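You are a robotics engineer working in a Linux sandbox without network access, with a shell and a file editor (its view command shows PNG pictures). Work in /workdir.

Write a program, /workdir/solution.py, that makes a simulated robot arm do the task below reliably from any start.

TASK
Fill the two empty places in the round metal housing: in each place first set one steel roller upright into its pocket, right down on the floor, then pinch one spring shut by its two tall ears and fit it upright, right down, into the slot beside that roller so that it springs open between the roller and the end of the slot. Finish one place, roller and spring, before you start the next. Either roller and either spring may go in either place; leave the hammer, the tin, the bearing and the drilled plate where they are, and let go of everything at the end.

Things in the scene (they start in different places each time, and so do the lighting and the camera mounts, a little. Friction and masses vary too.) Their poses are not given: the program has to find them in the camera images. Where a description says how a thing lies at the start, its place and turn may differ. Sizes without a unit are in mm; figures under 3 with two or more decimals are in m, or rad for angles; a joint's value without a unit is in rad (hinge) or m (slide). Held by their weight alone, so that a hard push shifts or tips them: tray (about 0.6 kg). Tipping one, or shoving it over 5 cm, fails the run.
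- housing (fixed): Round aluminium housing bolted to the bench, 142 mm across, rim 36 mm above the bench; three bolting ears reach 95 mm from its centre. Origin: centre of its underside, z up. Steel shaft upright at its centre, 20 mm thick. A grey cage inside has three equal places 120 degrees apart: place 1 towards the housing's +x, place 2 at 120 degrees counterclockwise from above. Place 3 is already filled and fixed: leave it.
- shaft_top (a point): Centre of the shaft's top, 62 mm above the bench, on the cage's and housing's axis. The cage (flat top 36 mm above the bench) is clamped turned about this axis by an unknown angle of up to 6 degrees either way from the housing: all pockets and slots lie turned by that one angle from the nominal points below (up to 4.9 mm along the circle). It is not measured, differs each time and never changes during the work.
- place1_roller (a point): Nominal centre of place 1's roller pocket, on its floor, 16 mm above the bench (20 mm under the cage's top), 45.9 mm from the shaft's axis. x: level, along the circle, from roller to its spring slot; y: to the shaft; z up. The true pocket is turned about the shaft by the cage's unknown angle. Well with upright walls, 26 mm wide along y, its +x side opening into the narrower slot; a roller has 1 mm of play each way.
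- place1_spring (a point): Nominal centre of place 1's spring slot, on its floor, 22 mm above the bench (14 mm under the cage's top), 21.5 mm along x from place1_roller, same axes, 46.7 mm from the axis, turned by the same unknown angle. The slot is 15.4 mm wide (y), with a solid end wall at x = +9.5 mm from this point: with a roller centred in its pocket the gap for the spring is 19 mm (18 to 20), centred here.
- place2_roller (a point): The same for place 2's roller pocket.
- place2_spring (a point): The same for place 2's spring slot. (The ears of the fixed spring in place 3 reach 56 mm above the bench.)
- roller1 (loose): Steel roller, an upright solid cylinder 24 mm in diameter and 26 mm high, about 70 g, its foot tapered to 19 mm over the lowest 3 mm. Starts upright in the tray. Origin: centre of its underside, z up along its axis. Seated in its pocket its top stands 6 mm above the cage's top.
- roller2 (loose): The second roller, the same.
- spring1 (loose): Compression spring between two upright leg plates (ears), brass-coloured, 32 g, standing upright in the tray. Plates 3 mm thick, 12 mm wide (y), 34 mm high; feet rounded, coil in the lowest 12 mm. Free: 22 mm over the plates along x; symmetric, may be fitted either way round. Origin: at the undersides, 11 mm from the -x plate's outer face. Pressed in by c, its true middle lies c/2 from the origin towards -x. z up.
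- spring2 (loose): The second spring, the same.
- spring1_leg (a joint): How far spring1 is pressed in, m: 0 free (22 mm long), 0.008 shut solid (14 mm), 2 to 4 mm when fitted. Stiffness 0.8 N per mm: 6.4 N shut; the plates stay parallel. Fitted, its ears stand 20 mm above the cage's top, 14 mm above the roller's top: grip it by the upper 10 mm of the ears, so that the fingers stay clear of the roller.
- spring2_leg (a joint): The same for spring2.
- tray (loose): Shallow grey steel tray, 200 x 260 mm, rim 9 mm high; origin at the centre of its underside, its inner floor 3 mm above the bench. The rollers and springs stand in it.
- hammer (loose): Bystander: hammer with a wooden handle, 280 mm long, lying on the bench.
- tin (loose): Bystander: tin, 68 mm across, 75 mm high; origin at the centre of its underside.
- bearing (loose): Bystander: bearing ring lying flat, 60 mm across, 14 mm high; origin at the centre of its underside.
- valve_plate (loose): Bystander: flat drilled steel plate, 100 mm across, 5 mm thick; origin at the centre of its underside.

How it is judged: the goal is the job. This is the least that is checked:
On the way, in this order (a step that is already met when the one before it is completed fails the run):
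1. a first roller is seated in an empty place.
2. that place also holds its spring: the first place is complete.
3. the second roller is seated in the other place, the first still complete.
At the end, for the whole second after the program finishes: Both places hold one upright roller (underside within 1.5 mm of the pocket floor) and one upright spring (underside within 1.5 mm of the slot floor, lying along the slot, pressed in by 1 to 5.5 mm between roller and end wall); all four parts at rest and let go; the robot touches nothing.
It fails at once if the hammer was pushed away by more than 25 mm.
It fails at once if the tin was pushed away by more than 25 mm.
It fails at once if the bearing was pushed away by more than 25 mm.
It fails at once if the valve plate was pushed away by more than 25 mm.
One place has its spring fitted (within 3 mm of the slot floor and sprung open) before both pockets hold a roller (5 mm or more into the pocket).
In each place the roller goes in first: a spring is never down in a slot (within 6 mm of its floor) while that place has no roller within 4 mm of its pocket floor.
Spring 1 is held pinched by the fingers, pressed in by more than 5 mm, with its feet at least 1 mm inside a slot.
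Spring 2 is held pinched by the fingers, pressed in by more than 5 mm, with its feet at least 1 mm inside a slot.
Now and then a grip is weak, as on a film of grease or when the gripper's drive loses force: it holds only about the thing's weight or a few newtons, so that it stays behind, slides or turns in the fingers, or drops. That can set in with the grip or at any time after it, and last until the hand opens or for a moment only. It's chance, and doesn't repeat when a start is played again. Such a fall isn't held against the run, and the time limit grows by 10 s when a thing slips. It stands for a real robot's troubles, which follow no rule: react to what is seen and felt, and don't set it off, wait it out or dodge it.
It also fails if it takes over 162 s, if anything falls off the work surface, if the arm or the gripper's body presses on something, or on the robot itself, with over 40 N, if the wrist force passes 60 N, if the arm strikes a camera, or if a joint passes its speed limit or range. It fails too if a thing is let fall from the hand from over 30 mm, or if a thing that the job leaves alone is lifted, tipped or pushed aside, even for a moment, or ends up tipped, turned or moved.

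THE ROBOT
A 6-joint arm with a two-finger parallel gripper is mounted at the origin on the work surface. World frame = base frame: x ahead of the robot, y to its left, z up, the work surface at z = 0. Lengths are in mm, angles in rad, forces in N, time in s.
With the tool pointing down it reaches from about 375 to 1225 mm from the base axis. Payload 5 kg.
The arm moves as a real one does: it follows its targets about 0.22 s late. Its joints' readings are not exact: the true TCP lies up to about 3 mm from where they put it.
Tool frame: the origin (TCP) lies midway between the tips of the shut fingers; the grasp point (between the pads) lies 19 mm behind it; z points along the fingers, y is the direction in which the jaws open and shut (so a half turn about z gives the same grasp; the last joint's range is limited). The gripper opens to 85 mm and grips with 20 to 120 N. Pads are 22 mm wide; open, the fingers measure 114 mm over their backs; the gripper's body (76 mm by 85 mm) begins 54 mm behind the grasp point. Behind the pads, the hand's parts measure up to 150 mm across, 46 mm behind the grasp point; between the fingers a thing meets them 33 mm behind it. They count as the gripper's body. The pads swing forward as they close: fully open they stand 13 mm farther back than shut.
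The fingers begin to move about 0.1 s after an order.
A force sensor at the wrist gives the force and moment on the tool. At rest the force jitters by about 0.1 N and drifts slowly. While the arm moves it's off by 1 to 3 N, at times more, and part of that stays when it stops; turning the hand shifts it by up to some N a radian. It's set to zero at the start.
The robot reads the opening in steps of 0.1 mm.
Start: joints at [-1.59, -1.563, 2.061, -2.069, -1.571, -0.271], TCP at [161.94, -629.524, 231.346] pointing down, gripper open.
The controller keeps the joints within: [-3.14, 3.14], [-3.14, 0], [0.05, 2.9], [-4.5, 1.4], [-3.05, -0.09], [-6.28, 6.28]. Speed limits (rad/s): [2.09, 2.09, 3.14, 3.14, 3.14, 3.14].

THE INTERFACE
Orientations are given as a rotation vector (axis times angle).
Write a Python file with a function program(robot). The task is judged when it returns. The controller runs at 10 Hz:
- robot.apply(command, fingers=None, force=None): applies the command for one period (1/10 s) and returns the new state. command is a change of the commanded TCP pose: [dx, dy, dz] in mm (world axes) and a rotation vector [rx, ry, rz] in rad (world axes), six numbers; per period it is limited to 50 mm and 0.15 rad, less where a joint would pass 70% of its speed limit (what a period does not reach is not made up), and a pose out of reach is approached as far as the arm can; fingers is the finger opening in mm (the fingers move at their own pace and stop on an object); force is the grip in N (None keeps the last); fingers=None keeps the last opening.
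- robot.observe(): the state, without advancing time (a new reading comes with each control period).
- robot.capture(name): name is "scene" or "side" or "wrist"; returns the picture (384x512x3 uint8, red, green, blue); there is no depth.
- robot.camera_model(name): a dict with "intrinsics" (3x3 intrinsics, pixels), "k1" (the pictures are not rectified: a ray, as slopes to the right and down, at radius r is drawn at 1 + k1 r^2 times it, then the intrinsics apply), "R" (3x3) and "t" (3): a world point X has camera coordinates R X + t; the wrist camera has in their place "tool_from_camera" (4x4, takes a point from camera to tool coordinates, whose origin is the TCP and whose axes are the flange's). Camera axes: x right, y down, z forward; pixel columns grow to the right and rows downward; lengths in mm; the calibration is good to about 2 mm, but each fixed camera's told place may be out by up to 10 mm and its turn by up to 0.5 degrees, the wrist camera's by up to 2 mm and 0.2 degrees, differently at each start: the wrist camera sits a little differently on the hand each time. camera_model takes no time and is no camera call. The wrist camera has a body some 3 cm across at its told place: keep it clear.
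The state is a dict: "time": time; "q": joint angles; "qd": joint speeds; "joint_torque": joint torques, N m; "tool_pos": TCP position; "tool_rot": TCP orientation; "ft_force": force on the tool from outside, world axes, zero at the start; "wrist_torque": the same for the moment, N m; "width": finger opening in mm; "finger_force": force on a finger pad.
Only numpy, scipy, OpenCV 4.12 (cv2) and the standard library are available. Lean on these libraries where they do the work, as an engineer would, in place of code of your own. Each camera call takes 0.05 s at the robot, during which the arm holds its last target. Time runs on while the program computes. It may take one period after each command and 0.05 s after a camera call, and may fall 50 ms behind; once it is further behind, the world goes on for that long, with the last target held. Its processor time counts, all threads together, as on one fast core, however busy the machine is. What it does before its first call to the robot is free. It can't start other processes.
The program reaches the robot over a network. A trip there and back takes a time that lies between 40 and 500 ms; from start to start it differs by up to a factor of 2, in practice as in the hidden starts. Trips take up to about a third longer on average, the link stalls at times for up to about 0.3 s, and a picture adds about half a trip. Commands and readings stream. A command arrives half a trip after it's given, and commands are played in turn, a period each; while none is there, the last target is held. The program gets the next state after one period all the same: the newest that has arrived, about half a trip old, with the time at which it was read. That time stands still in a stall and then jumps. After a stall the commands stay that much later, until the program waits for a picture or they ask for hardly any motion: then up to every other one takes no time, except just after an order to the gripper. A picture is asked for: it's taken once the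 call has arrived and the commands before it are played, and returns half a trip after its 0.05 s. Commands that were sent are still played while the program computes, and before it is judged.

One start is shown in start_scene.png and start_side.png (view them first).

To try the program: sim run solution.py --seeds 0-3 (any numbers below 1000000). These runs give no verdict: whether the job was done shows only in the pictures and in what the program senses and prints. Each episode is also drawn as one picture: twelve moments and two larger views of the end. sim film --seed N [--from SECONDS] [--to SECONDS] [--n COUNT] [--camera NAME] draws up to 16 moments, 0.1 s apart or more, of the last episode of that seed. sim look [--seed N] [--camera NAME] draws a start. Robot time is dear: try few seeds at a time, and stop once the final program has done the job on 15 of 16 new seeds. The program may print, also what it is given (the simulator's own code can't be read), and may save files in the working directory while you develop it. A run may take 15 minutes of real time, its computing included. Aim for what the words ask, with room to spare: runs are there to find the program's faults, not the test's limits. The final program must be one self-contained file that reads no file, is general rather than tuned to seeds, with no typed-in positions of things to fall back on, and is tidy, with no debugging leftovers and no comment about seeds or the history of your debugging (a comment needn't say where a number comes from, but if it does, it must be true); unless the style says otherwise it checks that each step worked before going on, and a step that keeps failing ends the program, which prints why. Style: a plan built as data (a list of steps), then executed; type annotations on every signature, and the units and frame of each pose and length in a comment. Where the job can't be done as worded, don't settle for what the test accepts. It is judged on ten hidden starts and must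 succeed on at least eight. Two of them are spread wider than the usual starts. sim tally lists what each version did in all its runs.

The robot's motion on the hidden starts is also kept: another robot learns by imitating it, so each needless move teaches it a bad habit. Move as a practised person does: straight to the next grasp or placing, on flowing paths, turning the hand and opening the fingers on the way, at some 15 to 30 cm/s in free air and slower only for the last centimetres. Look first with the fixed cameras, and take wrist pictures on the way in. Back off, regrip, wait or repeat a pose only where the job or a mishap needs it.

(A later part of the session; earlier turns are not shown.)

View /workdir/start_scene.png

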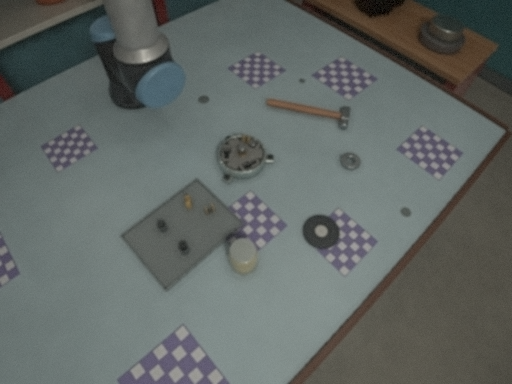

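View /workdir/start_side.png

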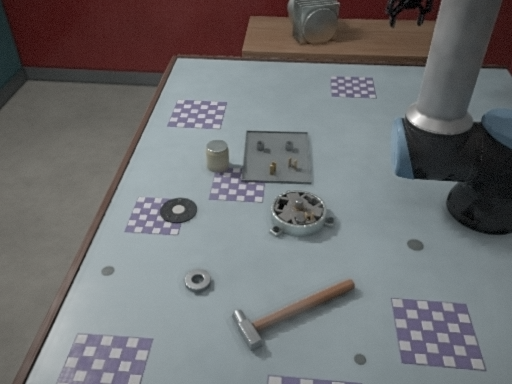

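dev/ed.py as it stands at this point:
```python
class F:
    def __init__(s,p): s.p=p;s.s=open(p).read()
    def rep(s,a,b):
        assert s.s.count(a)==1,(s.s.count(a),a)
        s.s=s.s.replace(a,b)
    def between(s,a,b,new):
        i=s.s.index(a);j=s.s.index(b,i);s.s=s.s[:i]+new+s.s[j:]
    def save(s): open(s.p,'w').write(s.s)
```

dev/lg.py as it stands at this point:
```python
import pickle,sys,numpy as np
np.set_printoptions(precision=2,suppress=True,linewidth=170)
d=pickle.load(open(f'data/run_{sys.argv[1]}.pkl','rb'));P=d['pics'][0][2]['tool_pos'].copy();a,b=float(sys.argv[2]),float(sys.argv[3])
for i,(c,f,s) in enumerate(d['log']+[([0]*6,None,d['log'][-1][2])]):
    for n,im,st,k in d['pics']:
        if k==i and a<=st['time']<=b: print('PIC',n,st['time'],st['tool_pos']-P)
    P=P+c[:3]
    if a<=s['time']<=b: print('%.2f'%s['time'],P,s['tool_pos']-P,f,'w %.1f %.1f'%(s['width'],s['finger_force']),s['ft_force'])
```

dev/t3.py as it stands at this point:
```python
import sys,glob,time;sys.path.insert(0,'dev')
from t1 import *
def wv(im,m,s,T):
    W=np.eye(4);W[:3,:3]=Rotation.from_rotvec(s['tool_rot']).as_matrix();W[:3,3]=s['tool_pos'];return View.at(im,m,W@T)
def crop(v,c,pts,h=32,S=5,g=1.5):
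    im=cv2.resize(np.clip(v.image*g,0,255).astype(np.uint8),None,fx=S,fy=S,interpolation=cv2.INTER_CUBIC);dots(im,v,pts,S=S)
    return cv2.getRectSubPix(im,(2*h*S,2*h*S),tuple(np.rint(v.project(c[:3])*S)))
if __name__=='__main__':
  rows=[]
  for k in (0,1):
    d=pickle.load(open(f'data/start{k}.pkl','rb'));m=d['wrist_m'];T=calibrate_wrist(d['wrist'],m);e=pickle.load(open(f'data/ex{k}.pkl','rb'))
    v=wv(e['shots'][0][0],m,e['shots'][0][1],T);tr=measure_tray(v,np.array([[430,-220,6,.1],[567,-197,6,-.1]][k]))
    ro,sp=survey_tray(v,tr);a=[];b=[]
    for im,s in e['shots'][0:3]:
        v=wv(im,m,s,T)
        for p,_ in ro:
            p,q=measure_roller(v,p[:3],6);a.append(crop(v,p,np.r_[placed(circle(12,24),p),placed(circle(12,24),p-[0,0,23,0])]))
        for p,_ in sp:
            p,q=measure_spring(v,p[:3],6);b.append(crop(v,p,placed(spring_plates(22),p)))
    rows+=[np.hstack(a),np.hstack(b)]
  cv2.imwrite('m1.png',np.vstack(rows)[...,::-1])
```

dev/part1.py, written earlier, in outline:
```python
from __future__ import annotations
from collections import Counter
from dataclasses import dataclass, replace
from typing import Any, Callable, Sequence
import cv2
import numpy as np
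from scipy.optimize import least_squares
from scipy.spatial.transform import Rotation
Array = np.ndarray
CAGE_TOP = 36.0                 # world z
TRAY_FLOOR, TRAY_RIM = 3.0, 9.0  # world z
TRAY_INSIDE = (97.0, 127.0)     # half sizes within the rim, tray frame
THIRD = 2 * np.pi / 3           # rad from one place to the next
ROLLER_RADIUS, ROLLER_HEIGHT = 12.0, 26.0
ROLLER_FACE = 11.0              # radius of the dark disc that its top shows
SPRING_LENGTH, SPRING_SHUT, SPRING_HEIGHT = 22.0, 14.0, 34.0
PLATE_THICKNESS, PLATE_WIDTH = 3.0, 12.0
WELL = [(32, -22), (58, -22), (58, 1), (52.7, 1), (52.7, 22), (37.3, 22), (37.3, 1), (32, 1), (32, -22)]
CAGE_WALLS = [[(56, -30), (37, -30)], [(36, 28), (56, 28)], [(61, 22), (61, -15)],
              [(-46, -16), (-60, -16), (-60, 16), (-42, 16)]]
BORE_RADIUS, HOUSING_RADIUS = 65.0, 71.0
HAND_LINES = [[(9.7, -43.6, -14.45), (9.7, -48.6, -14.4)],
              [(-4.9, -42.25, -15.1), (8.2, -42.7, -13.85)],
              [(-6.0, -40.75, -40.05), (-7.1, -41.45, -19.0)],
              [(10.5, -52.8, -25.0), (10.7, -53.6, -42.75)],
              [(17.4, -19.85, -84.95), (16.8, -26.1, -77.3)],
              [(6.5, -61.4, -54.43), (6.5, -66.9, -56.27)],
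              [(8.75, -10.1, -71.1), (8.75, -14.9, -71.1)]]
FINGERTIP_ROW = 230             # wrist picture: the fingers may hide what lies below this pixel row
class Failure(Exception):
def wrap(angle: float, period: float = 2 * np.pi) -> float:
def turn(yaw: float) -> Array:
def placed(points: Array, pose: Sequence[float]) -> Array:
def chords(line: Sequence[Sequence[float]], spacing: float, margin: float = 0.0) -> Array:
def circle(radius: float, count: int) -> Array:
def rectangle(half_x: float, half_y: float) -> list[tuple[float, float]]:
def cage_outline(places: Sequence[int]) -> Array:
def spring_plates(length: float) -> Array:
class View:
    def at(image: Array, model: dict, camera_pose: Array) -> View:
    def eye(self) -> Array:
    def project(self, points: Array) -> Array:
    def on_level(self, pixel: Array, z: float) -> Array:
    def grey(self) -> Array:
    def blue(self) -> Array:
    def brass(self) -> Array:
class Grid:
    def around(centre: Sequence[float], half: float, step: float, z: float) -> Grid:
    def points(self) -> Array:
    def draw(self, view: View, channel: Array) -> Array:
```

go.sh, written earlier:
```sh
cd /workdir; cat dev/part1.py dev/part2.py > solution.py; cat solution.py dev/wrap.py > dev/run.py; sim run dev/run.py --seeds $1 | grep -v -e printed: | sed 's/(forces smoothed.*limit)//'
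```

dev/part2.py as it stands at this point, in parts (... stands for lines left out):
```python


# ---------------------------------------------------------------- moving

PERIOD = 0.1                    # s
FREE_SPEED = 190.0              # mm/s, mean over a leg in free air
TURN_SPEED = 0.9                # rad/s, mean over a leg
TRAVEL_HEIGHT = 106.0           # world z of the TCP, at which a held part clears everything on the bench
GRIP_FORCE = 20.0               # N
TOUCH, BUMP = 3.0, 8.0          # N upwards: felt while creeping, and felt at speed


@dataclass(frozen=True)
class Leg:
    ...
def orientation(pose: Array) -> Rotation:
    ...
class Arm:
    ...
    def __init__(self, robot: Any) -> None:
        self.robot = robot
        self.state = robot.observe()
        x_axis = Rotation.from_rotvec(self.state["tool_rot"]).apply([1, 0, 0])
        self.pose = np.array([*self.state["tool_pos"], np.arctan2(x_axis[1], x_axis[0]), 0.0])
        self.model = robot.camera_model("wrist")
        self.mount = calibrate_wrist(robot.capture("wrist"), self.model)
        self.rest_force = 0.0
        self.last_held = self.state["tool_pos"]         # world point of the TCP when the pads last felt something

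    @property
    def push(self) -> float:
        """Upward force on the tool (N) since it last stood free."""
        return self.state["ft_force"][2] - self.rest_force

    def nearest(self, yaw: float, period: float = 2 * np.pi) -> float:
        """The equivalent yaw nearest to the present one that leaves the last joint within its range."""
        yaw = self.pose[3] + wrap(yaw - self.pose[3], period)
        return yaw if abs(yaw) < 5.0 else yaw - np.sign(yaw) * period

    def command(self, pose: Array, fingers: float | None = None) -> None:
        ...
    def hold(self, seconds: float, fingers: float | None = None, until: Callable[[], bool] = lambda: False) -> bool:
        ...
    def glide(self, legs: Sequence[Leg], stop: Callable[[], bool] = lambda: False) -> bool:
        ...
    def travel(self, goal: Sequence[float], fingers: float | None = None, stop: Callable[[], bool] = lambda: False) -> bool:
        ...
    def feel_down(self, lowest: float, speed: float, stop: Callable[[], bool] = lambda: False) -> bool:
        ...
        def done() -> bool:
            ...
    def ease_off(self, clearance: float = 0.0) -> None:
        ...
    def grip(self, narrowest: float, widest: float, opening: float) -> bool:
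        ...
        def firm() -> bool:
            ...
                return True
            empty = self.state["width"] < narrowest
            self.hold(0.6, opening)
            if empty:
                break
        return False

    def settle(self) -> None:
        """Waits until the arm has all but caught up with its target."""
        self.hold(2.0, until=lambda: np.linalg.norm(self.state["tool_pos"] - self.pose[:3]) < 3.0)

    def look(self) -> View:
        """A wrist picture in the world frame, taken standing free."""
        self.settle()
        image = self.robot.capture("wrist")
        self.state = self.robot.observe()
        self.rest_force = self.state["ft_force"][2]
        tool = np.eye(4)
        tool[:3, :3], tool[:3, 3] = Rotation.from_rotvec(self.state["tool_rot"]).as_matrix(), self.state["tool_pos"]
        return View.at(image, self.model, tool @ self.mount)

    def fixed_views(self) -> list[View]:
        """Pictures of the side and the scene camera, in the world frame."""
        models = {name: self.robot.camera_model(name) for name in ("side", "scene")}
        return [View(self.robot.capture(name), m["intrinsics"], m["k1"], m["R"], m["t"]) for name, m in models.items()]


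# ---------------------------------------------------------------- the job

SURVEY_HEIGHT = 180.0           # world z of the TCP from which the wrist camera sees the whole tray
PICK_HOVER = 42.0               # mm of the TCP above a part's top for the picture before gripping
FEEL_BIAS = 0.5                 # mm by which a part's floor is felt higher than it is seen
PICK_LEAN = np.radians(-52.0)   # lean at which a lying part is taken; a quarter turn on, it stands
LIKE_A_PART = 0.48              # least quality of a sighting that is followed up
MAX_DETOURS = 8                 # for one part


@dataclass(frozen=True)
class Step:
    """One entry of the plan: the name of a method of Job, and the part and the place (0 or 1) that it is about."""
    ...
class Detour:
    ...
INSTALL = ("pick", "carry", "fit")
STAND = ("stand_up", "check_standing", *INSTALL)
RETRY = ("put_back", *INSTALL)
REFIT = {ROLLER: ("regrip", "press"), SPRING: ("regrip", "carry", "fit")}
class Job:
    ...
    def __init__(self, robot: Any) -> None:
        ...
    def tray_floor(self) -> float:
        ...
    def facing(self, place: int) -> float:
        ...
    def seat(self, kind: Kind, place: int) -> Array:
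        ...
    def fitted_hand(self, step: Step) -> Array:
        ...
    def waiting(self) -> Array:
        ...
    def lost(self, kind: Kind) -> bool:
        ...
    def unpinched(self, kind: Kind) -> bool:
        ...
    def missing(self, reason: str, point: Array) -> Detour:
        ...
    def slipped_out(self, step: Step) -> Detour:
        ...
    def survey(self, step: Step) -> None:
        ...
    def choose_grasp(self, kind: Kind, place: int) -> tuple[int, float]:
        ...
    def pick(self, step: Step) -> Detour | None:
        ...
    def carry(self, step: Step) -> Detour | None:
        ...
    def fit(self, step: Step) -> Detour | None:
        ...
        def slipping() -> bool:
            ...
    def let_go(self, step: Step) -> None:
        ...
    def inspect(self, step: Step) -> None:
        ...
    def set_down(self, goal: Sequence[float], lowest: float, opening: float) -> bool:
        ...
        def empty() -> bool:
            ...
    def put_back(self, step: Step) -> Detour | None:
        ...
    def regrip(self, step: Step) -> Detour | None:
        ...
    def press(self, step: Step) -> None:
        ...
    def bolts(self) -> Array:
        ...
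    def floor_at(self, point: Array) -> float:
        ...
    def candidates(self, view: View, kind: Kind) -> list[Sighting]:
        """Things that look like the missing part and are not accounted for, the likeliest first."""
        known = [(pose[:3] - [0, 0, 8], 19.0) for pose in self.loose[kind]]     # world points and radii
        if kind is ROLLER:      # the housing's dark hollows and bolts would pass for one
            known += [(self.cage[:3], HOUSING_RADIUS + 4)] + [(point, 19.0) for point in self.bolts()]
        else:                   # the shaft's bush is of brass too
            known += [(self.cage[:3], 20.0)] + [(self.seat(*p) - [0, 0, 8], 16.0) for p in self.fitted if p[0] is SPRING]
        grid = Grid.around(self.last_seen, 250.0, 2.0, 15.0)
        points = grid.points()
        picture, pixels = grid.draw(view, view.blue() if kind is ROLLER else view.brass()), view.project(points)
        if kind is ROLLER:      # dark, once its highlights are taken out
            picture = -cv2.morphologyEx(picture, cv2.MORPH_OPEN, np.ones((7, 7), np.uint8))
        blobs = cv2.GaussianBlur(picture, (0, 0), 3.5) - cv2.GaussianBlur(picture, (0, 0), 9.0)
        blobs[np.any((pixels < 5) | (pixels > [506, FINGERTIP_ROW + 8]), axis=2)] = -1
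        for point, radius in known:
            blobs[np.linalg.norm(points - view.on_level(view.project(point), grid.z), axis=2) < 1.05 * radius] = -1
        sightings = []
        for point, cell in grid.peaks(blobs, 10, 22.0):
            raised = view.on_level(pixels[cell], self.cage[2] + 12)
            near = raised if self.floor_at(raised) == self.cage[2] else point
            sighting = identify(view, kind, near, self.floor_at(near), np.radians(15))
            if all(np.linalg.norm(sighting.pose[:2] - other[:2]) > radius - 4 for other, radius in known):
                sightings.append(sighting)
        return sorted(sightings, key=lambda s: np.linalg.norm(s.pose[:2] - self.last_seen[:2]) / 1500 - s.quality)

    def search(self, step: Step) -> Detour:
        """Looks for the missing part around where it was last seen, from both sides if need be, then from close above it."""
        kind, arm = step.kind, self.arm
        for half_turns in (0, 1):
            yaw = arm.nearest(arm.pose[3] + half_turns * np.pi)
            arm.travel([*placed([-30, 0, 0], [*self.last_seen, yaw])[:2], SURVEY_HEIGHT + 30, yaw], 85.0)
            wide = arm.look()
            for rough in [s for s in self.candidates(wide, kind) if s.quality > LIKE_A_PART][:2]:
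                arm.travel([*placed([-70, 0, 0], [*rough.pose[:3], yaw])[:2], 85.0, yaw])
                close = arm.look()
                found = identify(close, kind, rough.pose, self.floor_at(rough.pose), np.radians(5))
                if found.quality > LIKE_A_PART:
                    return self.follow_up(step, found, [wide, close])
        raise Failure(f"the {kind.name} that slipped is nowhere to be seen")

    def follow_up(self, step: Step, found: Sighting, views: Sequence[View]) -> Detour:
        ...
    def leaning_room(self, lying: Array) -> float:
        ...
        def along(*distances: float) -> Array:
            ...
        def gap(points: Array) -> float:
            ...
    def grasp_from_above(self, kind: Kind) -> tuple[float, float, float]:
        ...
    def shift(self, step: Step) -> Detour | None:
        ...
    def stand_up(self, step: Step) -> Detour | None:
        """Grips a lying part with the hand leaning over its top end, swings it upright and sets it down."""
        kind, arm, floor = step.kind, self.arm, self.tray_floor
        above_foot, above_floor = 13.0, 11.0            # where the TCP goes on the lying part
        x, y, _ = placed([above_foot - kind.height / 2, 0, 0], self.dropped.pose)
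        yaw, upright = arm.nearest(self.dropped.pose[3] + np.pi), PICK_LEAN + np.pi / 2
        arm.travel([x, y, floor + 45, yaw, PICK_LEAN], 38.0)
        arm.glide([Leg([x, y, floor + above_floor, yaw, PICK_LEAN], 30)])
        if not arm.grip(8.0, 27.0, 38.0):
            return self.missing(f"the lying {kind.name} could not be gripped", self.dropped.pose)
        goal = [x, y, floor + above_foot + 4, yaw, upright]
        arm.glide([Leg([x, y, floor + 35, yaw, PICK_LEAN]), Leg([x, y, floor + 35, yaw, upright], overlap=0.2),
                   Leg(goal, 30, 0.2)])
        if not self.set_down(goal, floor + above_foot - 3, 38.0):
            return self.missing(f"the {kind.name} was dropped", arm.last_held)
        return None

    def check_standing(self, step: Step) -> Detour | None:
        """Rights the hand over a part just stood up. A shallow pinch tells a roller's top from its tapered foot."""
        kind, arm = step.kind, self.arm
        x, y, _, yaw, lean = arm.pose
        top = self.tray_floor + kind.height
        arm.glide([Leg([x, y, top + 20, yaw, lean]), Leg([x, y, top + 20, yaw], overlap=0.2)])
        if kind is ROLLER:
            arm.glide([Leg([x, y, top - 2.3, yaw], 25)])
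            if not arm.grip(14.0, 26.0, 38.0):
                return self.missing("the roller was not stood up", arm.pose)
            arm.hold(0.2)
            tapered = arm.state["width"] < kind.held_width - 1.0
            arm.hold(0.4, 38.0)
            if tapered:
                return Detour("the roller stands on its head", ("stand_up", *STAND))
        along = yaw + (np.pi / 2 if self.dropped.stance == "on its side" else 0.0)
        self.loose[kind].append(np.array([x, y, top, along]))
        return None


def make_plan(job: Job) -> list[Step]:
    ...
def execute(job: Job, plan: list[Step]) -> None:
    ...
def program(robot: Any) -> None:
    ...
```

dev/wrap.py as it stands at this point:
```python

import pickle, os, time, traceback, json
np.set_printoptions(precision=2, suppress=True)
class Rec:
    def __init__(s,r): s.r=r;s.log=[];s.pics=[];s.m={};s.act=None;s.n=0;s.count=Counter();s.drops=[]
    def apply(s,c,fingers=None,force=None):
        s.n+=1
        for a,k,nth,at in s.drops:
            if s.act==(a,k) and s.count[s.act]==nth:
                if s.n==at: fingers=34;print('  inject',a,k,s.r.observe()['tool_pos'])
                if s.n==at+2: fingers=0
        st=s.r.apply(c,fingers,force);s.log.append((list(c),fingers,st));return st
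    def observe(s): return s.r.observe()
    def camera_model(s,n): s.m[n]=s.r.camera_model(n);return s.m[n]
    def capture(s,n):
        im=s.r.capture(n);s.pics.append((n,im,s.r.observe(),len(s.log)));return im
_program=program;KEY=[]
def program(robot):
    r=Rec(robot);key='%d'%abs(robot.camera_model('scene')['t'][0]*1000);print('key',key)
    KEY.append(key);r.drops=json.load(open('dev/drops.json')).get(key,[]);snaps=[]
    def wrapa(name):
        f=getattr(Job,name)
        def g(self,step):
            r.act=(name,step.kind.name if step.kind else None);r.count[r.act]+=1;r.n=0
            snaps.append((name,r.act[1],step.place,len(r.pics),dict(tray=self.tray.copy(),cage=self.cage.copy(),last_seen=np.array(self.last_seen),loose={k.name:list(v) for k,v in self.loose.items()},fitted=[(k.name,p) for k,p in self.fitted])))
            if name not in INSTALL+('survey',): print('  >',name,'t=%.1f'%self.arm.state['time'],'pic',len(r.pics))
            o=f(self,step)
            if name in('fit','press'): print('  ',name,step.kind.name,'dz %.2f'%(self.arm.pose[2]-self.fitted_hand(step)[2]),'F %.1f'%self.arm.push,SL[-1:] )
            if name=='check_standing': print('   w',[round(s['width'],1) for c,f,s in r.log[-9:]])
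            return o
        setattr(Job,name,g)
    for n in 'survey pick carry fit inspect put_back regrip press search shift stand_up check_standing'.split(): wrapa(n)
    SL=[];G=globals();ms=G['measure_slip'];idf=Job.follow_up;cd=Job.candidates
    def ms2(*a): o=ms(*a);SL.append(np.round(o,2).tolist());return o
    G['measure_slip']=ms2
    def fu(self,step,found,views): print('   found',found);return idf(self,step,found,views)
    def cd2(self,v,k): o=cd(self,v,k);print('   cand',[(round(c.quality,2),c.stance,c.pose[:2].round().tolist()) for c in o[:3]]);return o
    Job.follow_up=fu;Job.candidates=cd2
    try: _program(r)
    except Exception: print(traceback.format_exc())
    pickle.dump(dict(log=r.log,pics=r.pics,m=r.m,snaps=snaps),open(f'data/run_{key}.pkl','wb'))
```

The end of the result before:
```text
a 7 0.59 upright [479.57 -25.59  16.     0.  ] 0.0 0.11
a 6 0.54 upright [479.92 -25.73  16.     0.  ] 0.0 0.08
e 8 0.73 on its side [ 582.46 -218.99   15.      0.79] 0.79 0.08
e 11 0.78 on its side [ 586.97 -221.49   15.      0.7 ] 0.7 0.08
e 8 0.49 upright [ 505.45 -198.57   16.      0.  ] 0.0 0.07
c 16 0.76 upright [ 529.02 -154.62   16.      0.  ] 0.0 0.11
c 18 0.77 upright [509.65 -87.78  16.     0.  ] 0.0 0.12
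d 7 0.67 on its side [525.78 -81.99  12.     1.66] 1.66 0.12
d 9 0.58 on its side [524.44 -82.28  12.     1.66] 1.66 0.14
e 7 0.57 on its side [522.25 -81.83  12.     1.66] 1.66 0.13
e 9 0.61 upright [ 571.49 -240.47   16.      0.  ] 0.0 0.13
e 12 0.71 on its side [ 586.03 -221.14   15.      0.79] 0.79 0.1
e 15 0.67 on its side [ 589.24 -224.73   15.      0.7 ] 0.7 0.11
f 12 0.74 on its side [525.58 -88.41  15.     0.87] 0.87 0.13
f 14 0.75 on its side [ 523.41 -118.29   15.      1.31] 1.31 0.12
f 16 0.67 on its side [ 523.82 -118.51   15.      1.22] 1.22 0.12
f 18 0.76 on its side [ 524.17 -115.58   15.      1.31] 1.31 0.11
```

```bash
cd /workdir; echo '{"434967":[["carry","roller",1,12]],"454840":[["fit","spring",1,6],["fit","roller",2,7],["fit","spring",3,1]],"458177":[["carry","spring",1,14],["fit","spring",3,14]]}' > dev/drops.json; bash dev/go.sh 3; bash dev/go.sh 5-6
```

```text
seed 3: ran (136.31 s, 2.07 s of it while the program computed)
  peaks : {'wrist_N': 24.31, 'joint_speed': 0.46}
    key 434967
      inject carry roller [ 530.97 -278.8    59.32]
       fit roller dz 31.68 F 0.0 []
    Place 2: the roller was dropped.
      > search t=15.8 pic 6
       cand [(0.76, 'on its side', [530.0, -82.0]), (0.63, 'on its side', [458.0, -141.0]), (0.56, 'upright', [502.0, -201.0])]
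       found Sighting(quality=0.5661272406578064, stance='on its side', pose=array([521.27, -82.69,  11.82,   1.75]), floor=np.float64(-0.18485744999688158))
    Place 2: the roller has to be moved before it can be stood up.
      > shift t=21.8 pic 8
      > search t=31.7 pic 8
       cand [(0.73, 'on its side', [558.0, -194.0]), (0.62, 'on its side', [626.0, -177.0]), (0.6, 'on its side', [621.0, -176.0])]
       found Sighting(quality=0.5880995392799377, stance='on its side', pose=array([ 556.14, -194.38,   14.82,    1.57]), floor=np.float64(2.8151425500031184))
    Place 2: the roller lies on its side.
      > stand_up t=37.2 pic 10
      > check_standing t=51.3 pic 10
       w [33.3, 22.2, 19.0, 19.0, 19.0, 19.0, 19.0, 19.0, 19.0]
    Place 2: the roller stands on its head.
      > stand_up t=54.9 pic 10
      > stand_up t=66.2 pic 10
      > check_standing t=76.8 pic 10
       w [37.9, 24.7, 21.3, 21.3, 21.3, 21.3, 21.3, 21.3, 21.3]
       fit roller dz 0.33 F 12.9 [[-0.07, 0.0]]
       fit spring dz 0.33 F 9.6 [[-0.01, 0.27]]
       fit roller dz -0.00 F 9.6 [[-0.2, 0.0]]
       fit spring dz 0.45 F 9.3 [[0.42, 0.1]]
      > inspect t=132.2 pic 18
    Both places are filled.
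seed 3 drawn, picture: /workdir/pics/film_49_3.png
1 run
seed 5: stopped at 162.01 s: out of time (162.01 s, 6.29 s of it while the program computed)
  peaks : {'wrist_N': 13.84, 'joint_speed': 0.54}
    key 454840
       fit roller dz 0.72 F 12.1 [[0.37, 0.0]]
      inject fit spring [666.16 194.4   83.66]
       fit spring dz 19.00 F 0.0 [[0.37, 0.0]]
    Place 2: the spring slipped into its well.
      > regrip t=29.6 pic 8
    Place 2: the spring does not stand in its slot.
      > search t=31.8 pic 9
       cand [(0.5, 'on one ear', [658.0, 211.0]), (0.49, 'on one ear', [658.0, 210.0]), (0.43, 'on one ear', [562.0, 415.0])]
       cand [(0.48, 'on one ear', [661.0, 213.0]), (0.45, 'on one ear', [560.0, 416.0]), (0.37, 'on one ear', [514.0, 379.0])]
       found Sighting(quality=0.49365338683128357, stance='upright', pose=array([656.98, 216.37,  51.14,   2.09]), floor=np.float64(35.13943868290093))
    Place 2: the spring has to be moved before it can be stood up.
      > shift t=47.0 pic 14
      > search t=59.6 pic 14
       cand [(0.57, 'upright', [635.0, -130.0]), (0.36, 'on one ear', [791.0, -132.0]), (0.34, 'on one ear', [775.0, -148.0])]
       found Sighting(quality=0.7322194576263428, stance='upright', pose=array([ 634.16, -130.45,   19.21,    1.57]), floor=np.float64(3.2109696281915827))
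    Place 2: the spring was found upright.
       fit spring dz 0.86 F 11.2 [[0.66, 0.0]]
      inject fit roller [635.07 112.34  77.74]
       fit roller dz 29.32 F 0.3 [[0.0, 0.0]]
    Place 1: the roller slipped into its well.
      > regrip t=87.4 pic 20
      > press t=90.5 pic 20
       press roller dz 0.11 F 8.4 [[0.0, 0.0]]
      inject fit spring [635.39  22.5  106.02]
       fit spring dz 19.08 F 0.0 [[0.0, 0.0]]
    Place 1: the spring slipped into its well.
      > regrip t=102.2 pic 22
    Place 1: the spring does not stand in its slot.
      > search t=104.3 pic 23
       cand [(0.66, 'on one ear', [657.0, 120.0]), (0.65, 'on one ear', [657.0, 120.0]), (0.65, 'on one ear', [657.0, 119.0])]
       found Sighting(quality=0.6781054735183716, stance='on one ear', pose=array([656.31, 119.09,  46.44,   0.09]), floor=np.float64(35.435458392280765))
    Place 1: the spring has to be moved before it can be stood up.
      > shift t=110.1 pic 25
      > search t=129.2 pic 25
       cand [(0.76, 'on one ear', [613.0, -181.0]), (0.35, 'on one ear', [778.0, -133.0]), (0.32, 'on one ear', [658.0, -30.0])]
       found Sighting(quality=0.7997413873672485, stance='on one ear', pose=array([ 612.95, -180.51,   14.21,    0.79]), floor=np.float64(3.2109696281915827))
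    Place 1: the spring has to be moved before it can be stood up.
      > shift t=135.1 pic 27
      > search t=145.7 pic 27
       cand [(0.75, 'on one ear', [545.0, -258.0]), (0.75, 'on one ear', [546.0, -257.0]), (0.26, 'on one ear', [760.0, -336.0])]
       found Sighting(quality=0.7901850938796997, stance='on one ear', pose=array([ 545.61, -258.32,   14.21,    0.79]), floor=np.float64(3.2109696281915827))
    Place 1: the spring lies on one ear.
      > stand_up t=151.8 pic 29
seed 6: ran (110.09 s, 2.83 s of it while the program computed)
  peaks : {'wrist_N': 14.02, 'joint_speed': 0.69}
    key 458177
       fit roller dz 0.16 F 10.9 [[0.11, 0.0]]
      inject carry spring [600.37 -27.01 102.37]
    Place 2: the grip on the spring went slack.
      > put_back t=25.1 pic 7
    Place 2: the spring was dropped.
      > search t=25.5 pic 7
       cand [(0.61, 'upright', [527.0, 171.0]), (0.6, 'upright', [527.0, 171.0]), (0.27, 'on one ear', [597.0, 23.0])]
       found Sighting(quality=0.5955780148506165, stance='on its side', pose=array([527.77, 172.6 ,  41.39,   1.75]), floor=np.float64(35.38530517408338))
    Place 2: the spring has to be moved before it can be stood up.
      > shift t=30.6 pic 9
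      > search t=53.6 pic 9
       cand [(0.71, 'on its side', [659.0, -131.0]), (0.67, 'on its side', [659.0, -131.0]), (0.33, 'on one ear', [762.0, -136.0])]
       found Sighting(quality=0.7559764981269836, stance='on its side', pose=array([ 658.73, -130.93,    8.81,    2.62]), floor=np.float64(2.8126478310236838))
    Place 2: the spring lies on its side.
      > stand_up t=58.9 pic 11
      > check_standing t=71.4 pic 11
       w [33.4, 37.9, 37.9, 37.9, 37.9, 37.9, 37.9, 37.9, 37.9]
       fit spring dz 0.22 F 9.1 [[0.3, -0.17]]
       fit roller dz 0.11 F 9.6 [[0.58, 0.0]]
       fit spring dz 0.11 F 8.9 [[0.17, -0.11]]
      > inspect t=106.5 pic 17
    Both places are filled.
seed 5 drawn, picture: /workdir/pics/film_51_5.png
seed 6 drawn, picture: /workdir/pics/film_51_6.png
2 run
```

```bash
cd /workdir; python3 - <<'E'
import sys;sys.path.insert(0,'dev')
from ed import F
f=F('dev/part2.py')
f.rep("kind.held_width - 1.0","kind.held_width - 1.9")
f.rep("TURN_SPEED = 0.9 ","TURN_SPEED = 0.8 ")
f.rep('''        x_axis = Rotation.from_rotvec(self.state["tool_rot"]).apply([1, 0, 0])
        self.pose = np.array([*self.state["tool_pos"], np.arctan2(x_axis[1], x_axis[0]), 0.0])
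''','''        self.pose = self.reading(0.0)                   # the commanded hand pose
''')
f.rep('''    def nearest(''','''    def reading(self, near_yaw: float) -> Array:
        """The hand pose last read, its yaw within half a turn of `near_yaw`."""
        _, lean, yaw = Rotation.from_rotvec(self.state["tool_rot"]).as_euler("xyz")
        return np.array([*self.state["tool_pos"], near_yaw + wrap(yaw - near_yaw), lean])

    def nearest(''')
f.between("    def settle(","    def look(",'''    def settle(self) -> None:
        """Waits until the arm has all but caught up, and makes up for commands that the controller cut short."""
        def caught_up() -> bool:
            error = self.reading(self.pose[3]) - self.pose
            return np.linalg.norm(error[:3]) < 3.0 and np.linalg.norm(error[3:]) < 0.015

        for _ in range(3):
            if self.hold(2.5, until=caught_up):
                return
            goal, self.pose = self.pose, self.reading(self.pose[3])
            self.glide([Leg(goal, 60.0)])
        raise Failure("the arm does not reach its target")

''')
f.rep('''        arm.travel([x, y, floor + 45, yaw, PICK_LEAN], 38.0)
''','''        if arm.pose[4] == 0:
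            arm.travel([x, y, floor + 90, yaw], 38.0)
        arm.travel([x, y, floor + 45, yaw, PICK_LEAN])
        arm.settle()
''')
f.rep("if arm.pose[4] == 0:","if abs(arm.pose[4]) < 0.1:")
f.rep("known = [(pose[:3] - [0, 0, 8], 19.0) for pose in self.loose[kind]]     # world points and radii","known = [(np.append(point, 20.0), 20.0) for point in self.waiting()]    # world points and radii")
f.rep('''                sightings.append(sighting)
        return sorted(sightings, key=lambda s: np.linalg.norm(s.pose[:2] - self.last_seen[:2]) / 1500 - s.quality)
''','''                far = np.linalg.norm(sighting.pose[:2] - self.last_seen[:2])
                sightings.append(replace(sighting, quality=sighting.quality - far / 1500))
        return sorted((s for s in sightings if s.quality > LIKE_A_PART), key=lambda s: -s.quality)
''')
f.rep("for rough in [s for s in self.candidates(wide, kind) if s.quality > LIKE_A_PART][:2]:","for rough in self.candidates(wide, kind)[:2]:")
f.rep("LIKE_A_PART = 0.48 ","LIKE_A_PART = 0.43 ")
f.save()
f=F('dev/wrap.py')
f.rep("    G['measure_slip']=ms2\n","""    G['measure_slip']=ms2
    Q={};fe=G['fit_edges'];import sys
    def fe2(*a,**k): o=fe(*a,**k);Q.setdefault(sys._getframe(1).f_code.co_name,[]).append(round(o[1],2));return o
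    G['fit_edges']=fe2
    mr=G['measure_rise']
    def mr2(*a): o=mr(*a);print('   rise',o);return o
    G['measure_rise']=mr2
""")
f.rep("    pickle.dump","    print({k:min(v) for k,v in Q.items()})\n    pickle.dump")
f.save()
E
echo '{"459934":[["fit","spring",1,14],["fit","spring",3,24]]}' > dev/drops.json; bash dev/go.sh 7; bash dev/go.sh 10-13
```

```text
seed 7: ran (75.28 s, 1.4 s of it while the program computed)
  peaks : {'wrist_N': 11.79, 'joint_speed': 0.48}
    key 459934
       fit roller dz 0.27 F 10.6 [[0.15, 0.0]]
      inject fit spring [571.46 118.12  65.67]
       fit spring dz 3.14 F -0.1 [[-0.02, -0.02]]
    Place 2: the spring's floor was not felt.
      > regrip t=27.5 pic 8
       rise (np.float64(8.79468766871434), 0.6354166666666666)
       fit spring dz -0.39 F 9.1 [[-0.28, 0.45]]
       fit roller dz -0.10 F 9.7 [[0.1, 0.0]]
      inject fit spring [544.75  42.33  54.11]
       fit spring dz -0.20 F 0.5 [[0.22, 0.16]]
    Place 1: the spring's floor was not felt.
      > regrip t=61.6 pic 14
       rise (np.float64(5.049484929668531), 0.6694697141647339)
       fit spring dz 0.44 F 9.3 [[0.49, -0.19]]
      > inspect t=71.6 pic 16
    Both places are filled.
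    {'calibrate_wrist': 0.88, 'measure_tray': 1.0, 'measure_roller': 0.9, 'measure_spring': 0.49, 'measure_cage': 0.82, 'shift': 0.56}
seed 7 drawn, picture: /workdir/pics/film_52_7.png
1 run
seed 10: ran (61.64 s, 1.26 s of it while the program computed)
  peaks : {'wrist_N': 13.86, 'joint_speed': 0.5}
    key 485795
       fit roller dz 0.23 F 11.4 [[0.26, 0.0]]
       fit spring dz 0.36 F 10.6 [[-0.02, 0.05]]
       fit roller dz 0.15 F 11.0 [[-0.24, 0.0]]
       fit spring dz 0.27 F 9.3 [[0.03, 0.06]]
      > inspect t=57.8 pic 12
    Both places are filled.
    {'calibrate_wrist': 0.89, 'measure_tray': 0.95, 'measure_roller': 0.79, 'measure_spring': 0.64, 'measure_cage': 0.88, 'shift': 0.94}
seed 11: ran (71.43 s, 1.56 s of it while the program computed)
  peaks : {'wrist_N': 16.88, 'joint_speed': 0.37}
    key 409597
    Place 1: the roller stayed behind.
    Place 1: the roller stayed behind.
       fit roller dz 0.27 F 11.6 [[-0.55, 0.0]]
       fit spring dz 0.26 F 13.1 [[-0.6, -0.07]]
       fit roller dz 0.25 F 13.2 [[-0.33, 0.0]]
       fit spring dz 0.45 F 10.5 [[0.46, -0.1]]
      > inspect t=67.5 pic 14
    Both places are filled.
    {'calibrate_wrist': 0.91, 'measure_tray': 0.99, 'measure_roller': 0.85, 'measure_spring': 0.64, 'measure_cage': 0.87, 'shift': 1.0}
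seed 12: ran (57.7 s, 1.16 s of it while the program computed)
  peaks : {'wrist_N': 12.39, 'joint_speed': 0.55}
    key 424586
       fit roller dz 0.23 F 10.5 [[0.43, 0.0]]
       fit spring dz 0.52 F 10.4 [[0.07, -0.19]]
       fit roller dz 0.04 F 9.0 [[0.27, 0.0]]
       fit spring dz 0.33 F 9.3 [[0.57, -0.36]]
      > inspect t=53.9 pic 12
    Both places are filled.
    {'calibrate_wrist': 0.9, 'measure_tray': 0.99, 'measure_roller': 0.67, 'measure_spring': 0.61, 'measure_cage': 0.83, 'shift': 0.81}
seed 13: ran (58.32 s, 1.62 s of it while the program computed)
  peaks : {'wrist_N': 11.37, 'joint_speed': 0.55}
    key 420130
       fit roller dz -0.85 F 3.3 [[0.23, 0.0]]
       fit spring dz 0.43 F 9.7 [[0.39, -0.41]]
       fit roller dz 0.21 F 9.8 [[0.0, 0.0]]
       fit spring dz 0.39 F 9.7 [[0.0, 0.04]]
      > inspect t=54.7 pic 12
    Both places are filled.
    {'calibrate_wrist': 0.95, 'measure_tray': 0.96, 'measure_roller': 0.88, 'measure_spring': 0.54, 'measure_cage': 0.91, 'shift': 0.0}
seed 10 drawn, picture: /workdir/pics/film_56_10.png
seed 11 drawn, picture: /workdir/pics/film_56_11.png
seed 12 drawn, picture: /workdir/pics/film_56_12.png
seed 13 drawn, picture: /workdir/pics/film_56_13.png
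4 run
```

```bash
cd /workdir; python3 dev/lg.py 409597 10.8 19.5 | cut -c1-100 | awk 'NR<26||NR>44'; python3 dev/lg.py 420130 10 19 | awk '{print $(NF-5),$(NF-4),$(NF-3)}' | uniq -c | head -20; cat > dev/t10.py <<'E'
import sys;sys.path.insert(0,'dev')
from t3 import *
import part1,glob
fe=part1.fit_edges;L=[]
def fe2(*a,**k):
    o=fe(*a,**k);fr=sys._getframe(1)
    if fr.f_code.co_name=='measure_spring':L.append((round(fr.f_locals['score'],2),round(o[1],2)))
    return o
part1.fit_edges=fe2
for f in glob.glob('data/run_*'):
    d=pickle.load(open(f,'rb'));p=d['pics'];m=d['m']['wrist'];T=calibrate_wrist(p[0][1],m);L.clear()
    vs=[View(p[i][1],d['m'][n]['intrinsics'],d['m'][n]['k1'],d['m'][n]['R'],d['m'][n]['t']) for i,n in((1,'side'),(2,'scene'))]
    v=wv(p[3][1],m,p[3][2],T);survey_tray(v,measure_tray(v,find_tray(vs)))
    for n,im,s,_ in p:
        if n=='wrist' and 31<s['width']<35 and 78<s['tool_pos'][2]<80: measure_spring(wv(im,m,s,T),s['tool_pos']-[0,0,42],14)
    print(L)
d=pickle.load(open('data/drop_c.pkl','rb'));p=d['pics'];m=d['m']['wrist'];T=calibrate_wrist(p[0][1],m);L.clear()
for i,c in ((9,(479,-24)),(11,(433,-143)),(8,(479,-24)),(11,(480,-100))): measure_spring(wv(p[i][1],m,p[i][2],T),np.array([*c,37]),14)
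print('lying/none',L)
E
python3 dev/t10.py
```

```text
PIC wrist 10.825 [-0.03  0.   -0.02]
10.93 [ 487.41 -205.6    66.13] [0.16 0.03 4.71] None w 33.9 0.0 [0.31 0.1  0.57]
11.03 [ 486.99 -205.65   54.47] [ 0.56  0.05 16.4 ] None w 33.9 0.0 [0.28 0.16 0.63]
11.13 [ 486.55 -205.71   40.86] [ 1.01  0.13 29.98] None w 33.9 0.0 [0.21 0.14 0.61]
11.24 [ 486.31 -205.74   30.09] [ 1.26  0.17 40.77] None w 33.9 0.0 [0.21 0.14 0.57]
11.33 [ 486.29 -205.74   25.43] [ 1.28  0.14 45.43] None w 33.9 0.0 [0.18 0.14 0.56]
11.40 [ 486.29 -205.74   23.54] [ 1.25  0.15 47.31] None w 33.9 0.0 [0.24 0.06 0.59]
11.50 [ 486.29 -205.74   23.54] [ 1.27  0.14 47.22] None w 33.9 0.0 [0.21 0.13 0.79]
11.63 [ 486.29 -205.74   23.54] [ 1.31  0.01 44.04] None w 33.9 0.0 [0.76 0.2  1.31]
11.72 [ 486.29 -205.74   23.54] [ 1.14 -0.05 37.39] None w 33.9 0.0 [0.78 0.01 0.78]
11.80 [ 486.29 -205.74   23.54] [ 0.91 -0.13 29.68] 0.0 w 33.9 0.0 [ 0.71 -0.35  0.75]
11.92 [ 486.29 -205.74   23.54] [ 0.43 -0.1  16.88] None w 33.9 0.0 [ 0.08  0.26 -0.08]
12.04 [ 486.29 -205.74   23.54] [0.04 0.05 7.06] None w 33.9 0.0 [ 0.    0.26 -0.1 ]
12.13 [ 486.29 -205.74   23.54] [-0.04  0.04  3.17] None w 33.9 0.0 [0.45 0.13 0.36]
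12.23 [ 486.29 -205.74   23.54] [-0.07  0.05  1.17] None w 33.9 0.0 [ 0.23 -0.15  0.26]
12.32 [ 486.29 -205.74   23.54] [-0.04  0.03  0.5 ] None w 33.9 0.0 [ 0.4  -0.08  0.09]
12.38 [ 486.29 -205.74   23.54] [-0.04  0.03  0.26] None w 33.9 0.0 [ 0.35 -0.13  0.31]
12.48 [ 486.29 -205.74   23.54] [-0.02  0.01  0.1 ] None w 25.7 0.0 [ 0.37 -0.01  0.25]
12.63 [ 486.29 -205.74   23.54] [ 0.12 -0.12  0.18] None w 22.2 19.5 [-0.24  0.66  4.22]
12.73 [ 486.29 -205.74   28.38] [ 0.07 -0.09 -4.73] None w 22.2 19.8 [ 0.45 -0.14  1.99]
12.82 [ 486.29 -205.74   41.76] [  0.03  -0.04 -18.16] None w 23.3 5.4 [ 0.65 -0.24  0.62]
12.93 [ 486.29 -205.72   60.53] [  0.03  -0.05 -36.94] None w 23.3 5.4 [ 0.47 -0.14  0.66]
12.98 [ 485.72 -202.83   80.3 ] [  0.58  -2.92 -56.73] None w 23.3 5.4 [ 0.43 -0.17  0.67]
13.05 [ 484.2  -195.02   96.42] [  2.13 -10.77 -72.82] None w 23.3 5.4 [ 0.64 -0.21  0.65]
13.22 [ 481.75 -182.52  105.11] [  4.56 -23.28 -81.53] None w 23.3 5.2 [ 0.47 -0.09  0.62]
PIC wrist 16.0333 [-0.03  0.01 -0.01]
16.14 [ 486.32 -205.71   66.13] [-0.03 -0.02  4.73] None w 33.9 0.0 [0.25 0.09 0.47]
16.20 [ 486.37 -205.63   54.46] [-0.08 -0.12 16.42] None w 33.9 0.0 [0.32 0.12 0.45]
16.34 [ 486.43 -205.55   40.85] [-0.14 -0.19 30.  ] None w 33.9 0.0 [0.31 0.11 0.32]
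16.44 [ 486.46 -205.5    30.08] [-0.17 -0.23 40.77] None w 33.9 0.0 [0.28 0.13 0.45]
16.55 [ 486.46 -205.5    25.43] [-0.17 -0.22 45.42] None w 33.9 0.0 [0.26 0.13 0.43]
16.65 [ 486.46 -205.5    23.54] [-0.19 -0.22 47.29] None w 33.9 0.0 [0.22 0.11 0.42]
16.72 [ 486.46 -205.5    23.54] [-0.13 -0.28 46.95] None w 33.9 0.0 [-0.2   0.25  0.95]
16.83 [ 486.46 -205.5    23.54] [ 0.05 -0.33 43.09] None w 33.9 0.0 [0.16 0.22 1.27]
16.94 [ 486.46 -205.5    23.54] [ 0.12 -0.33 34.13] None w 33.9 0.0 [0.58 0.08 0.42]
17.04 [ 486.46 -205.5    23.54] [ 0.11 -0.26 23.45] 0.0 w 33.9 0.0 [ 0.17 -0.53 -0.18]
17.14 [ 486.46 -205.5    23.54] [ 0.   -0.11 13.47] None w 33.9 0.0 [ 0.45 -0.45 -0.36]
17.23 [ 486.46 -205.5    23.54] [-0.06 -0.02  6.98] None w 33.9 0.0 [ 0.   -0.13 -0.37]
17.27 [ 486.46 -205.5    23.54] [-0.05  0.01  5.36] None w 33.9 0.0 [-0.23  0.02 -0.4 ]
17.35 [ 486.46 -205.5    23.54] [-0.11  0.03  2.45] None w 33.9 0.0 [ 0.22  0.01 -0.13]
17.49 [ 486.46 -205.5    23.54] [-0.04  0.01  0.61] None w 33.9 0.0 [ 0.4   0.02 -0.02]
17.63 [ 486.46 -205.5    23.54] [-0.01  0.    0.16] None w 29.3 0.0 [ 0.81 -0.16 -0.07]
17.73 [ 486.46 -205.5    23.54] [ 0.08 -0.1   0.17] None w 22.2 19.5 [0.   0.44 3.73]
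17.84 [ 486.46 -205.5    28.38] [ 0.12 -0.11 -4.67] None w 22.2 19.5 [-0.09  0.65  4.15]
17.93 [ 486.46 -205.5    41.76] [  0.08  -0.08 -18.1 ] None w 22.2 19.6 [0.71 0.04 1.9 ]
18.02 [ 486.46 -205.48   60.53] [  0.06  -0.07 -36.91] None w 22.9 9.4 [ 0.86 -0.12  0.83]
18.14 [ 485.89 -202.58   80.3 ] [  0.63  -2.97 -56.69] None w 22.9 9.4 [ 0.8  -0.06  0.91]
18.24 [ 484.35 -194.77   96.42] [  2.14 -10.78 -72.82] None w 22.9 9.2 [ 0.88 -0.22  0.76]
18.33 [ 481.9  -182.27  105.11] [  4.62 -23.3  -81.48] None w 22.9 9.2 [ 0.85 -0.06  0.74]
18.44 [ 478.6  -165.45  105.97] [  7.79 -40.01 -81.92] None w 22.9 8.6 [ 0.34 -0.19 -1.36]
18.54 [ 474.55 -144.8   105.97] [ 11.72 -60.59 -78.5 ] None w 22.9 3.0 [ 0.31 -0.42 -0.78]
18.54 [ 469.86 -120.92  105.97] [ 16.41 -84.47 -78.5 ] None w 22.9 3.0 [ 0.31 -0.42 -0.78]
18.73 [464.68 -94.52 105.97] [  21.8  -110.84  -56.45] None w 0.0 0.0 [-0.03 -0.1   0.08]
18.80 [465.62 -99.29 105.97] [  20.84 -105.25  -45.13] 34.0 w 0.0 0.0 [ 0.29 -0.7  -0.18]
18.95 [ 468.27 -112.79  105.97] [ 17.03 -84.55 -20.29] None w 0.0 0.0 [-0.09 -0.81  1.12]
19.04 [ 472.17 -132.69  105.97] [ 11.66 -57.24  -9.76] None w 0.0 0.0 [ 0.28 -0.41  0.81]
19.14 [ 476.66 -155.56  105.97] [  5.19 -24.32  -3.81] None w 0.0 0.0 [0.49 0.07 0.83]
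19.23 [ 480.96 -177.49  101.44] [-1.55  9.91  2.86] None w 0.0 0.0 [ 0.19 -0.71  0.56]
19.25 [ 484.34 -194.68   89.93] [-5.73 31.38 14.82] None w 0.0 0.0 [-0.42 -0.8   0.73]
19.42 [ 486.2 -204.2   77.6] [-14.15  75.79  28.33] None w 0.0 0.0 [0.37 0.83 0.1 ]
      1 wrist 10.05 [
      1 33.9 0.0 [0.75
      8 w 33.9 0.0
      3 33.9 0.0 [
      2 w 33.9 0.0
      1 w 33.4 0.0
      2 w 22.2 19.5
      1 w 22.1 19.8
      1 w 22.8 11.6
      2 w 22.8 10.9
      5 22.8 10.7 [
      2 22.8 10.8 [
      1 w 22.8 10.8
      1 10.7 [ 0.57
      3 22.8 10.7 [
      4 w 22.8 10.7
      2 22.8 10.7 [
      1 w 22.8 10.7
      6 22.8 10.7 [
      1 PIC wrist 15.3917
[(0.82, 0.69), (0.89, 0.71), (0.82, 0.94), (0.86, 0.86), (0.87, 0.7)]
[(0.93, 0.78), (0.91, 0.7), (0.89, 0.91), (0.91, 0.7)]
[(0.91, 0.75), (0.91, 0.68), (0.89, 0.8), (0.9, 0.73)]
[(0.92, 0.68), (0.91, 0.61), (0.88, 0.83), (0.89, 0.74)]
[(0.9, 0.83), (0.92, 0.64), (0.79, 0.92), (0.9, 0.82)]
[(0.91, 0.66), (0.92, 0.7), (0.9, 0.75), (0.89, 0.8)]
[(0.91, 0.73), (0.9, 0.71)]
[(0.81, 0.69), (0.9, 0.68), (0.82, 0.81), (0.9, 0.7)]
[(0.89, 0.76), (0.84, 0.6), (0.89, 0.56), (0.84, 0.92), (0.89, 0.93)]
[(0.91, 0.76), (0.92, 0.81), (0.89, 0.72), (0.77, 0.8)]
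[(0.92, 0.73), (0.91, 0.64), (0.91, 0.71), (0.91, 0.91)]
[(0.89, 0.68), (0.9, 0.69), (0.9, 0.9), (0.88, 0.72)]
[(0.9, 0.67), (0.88, 0.64), (0.86, 0.93), (0.89, 0.92)]
[(0.93, 0.58), (0.91, 0.62), (0.91, 0.77), (0.84, 0.75)]
lying/none [(0.56, 0.24), (0.61, 0.25), (0.58, 0.22), (0.24, 0.0)]
```

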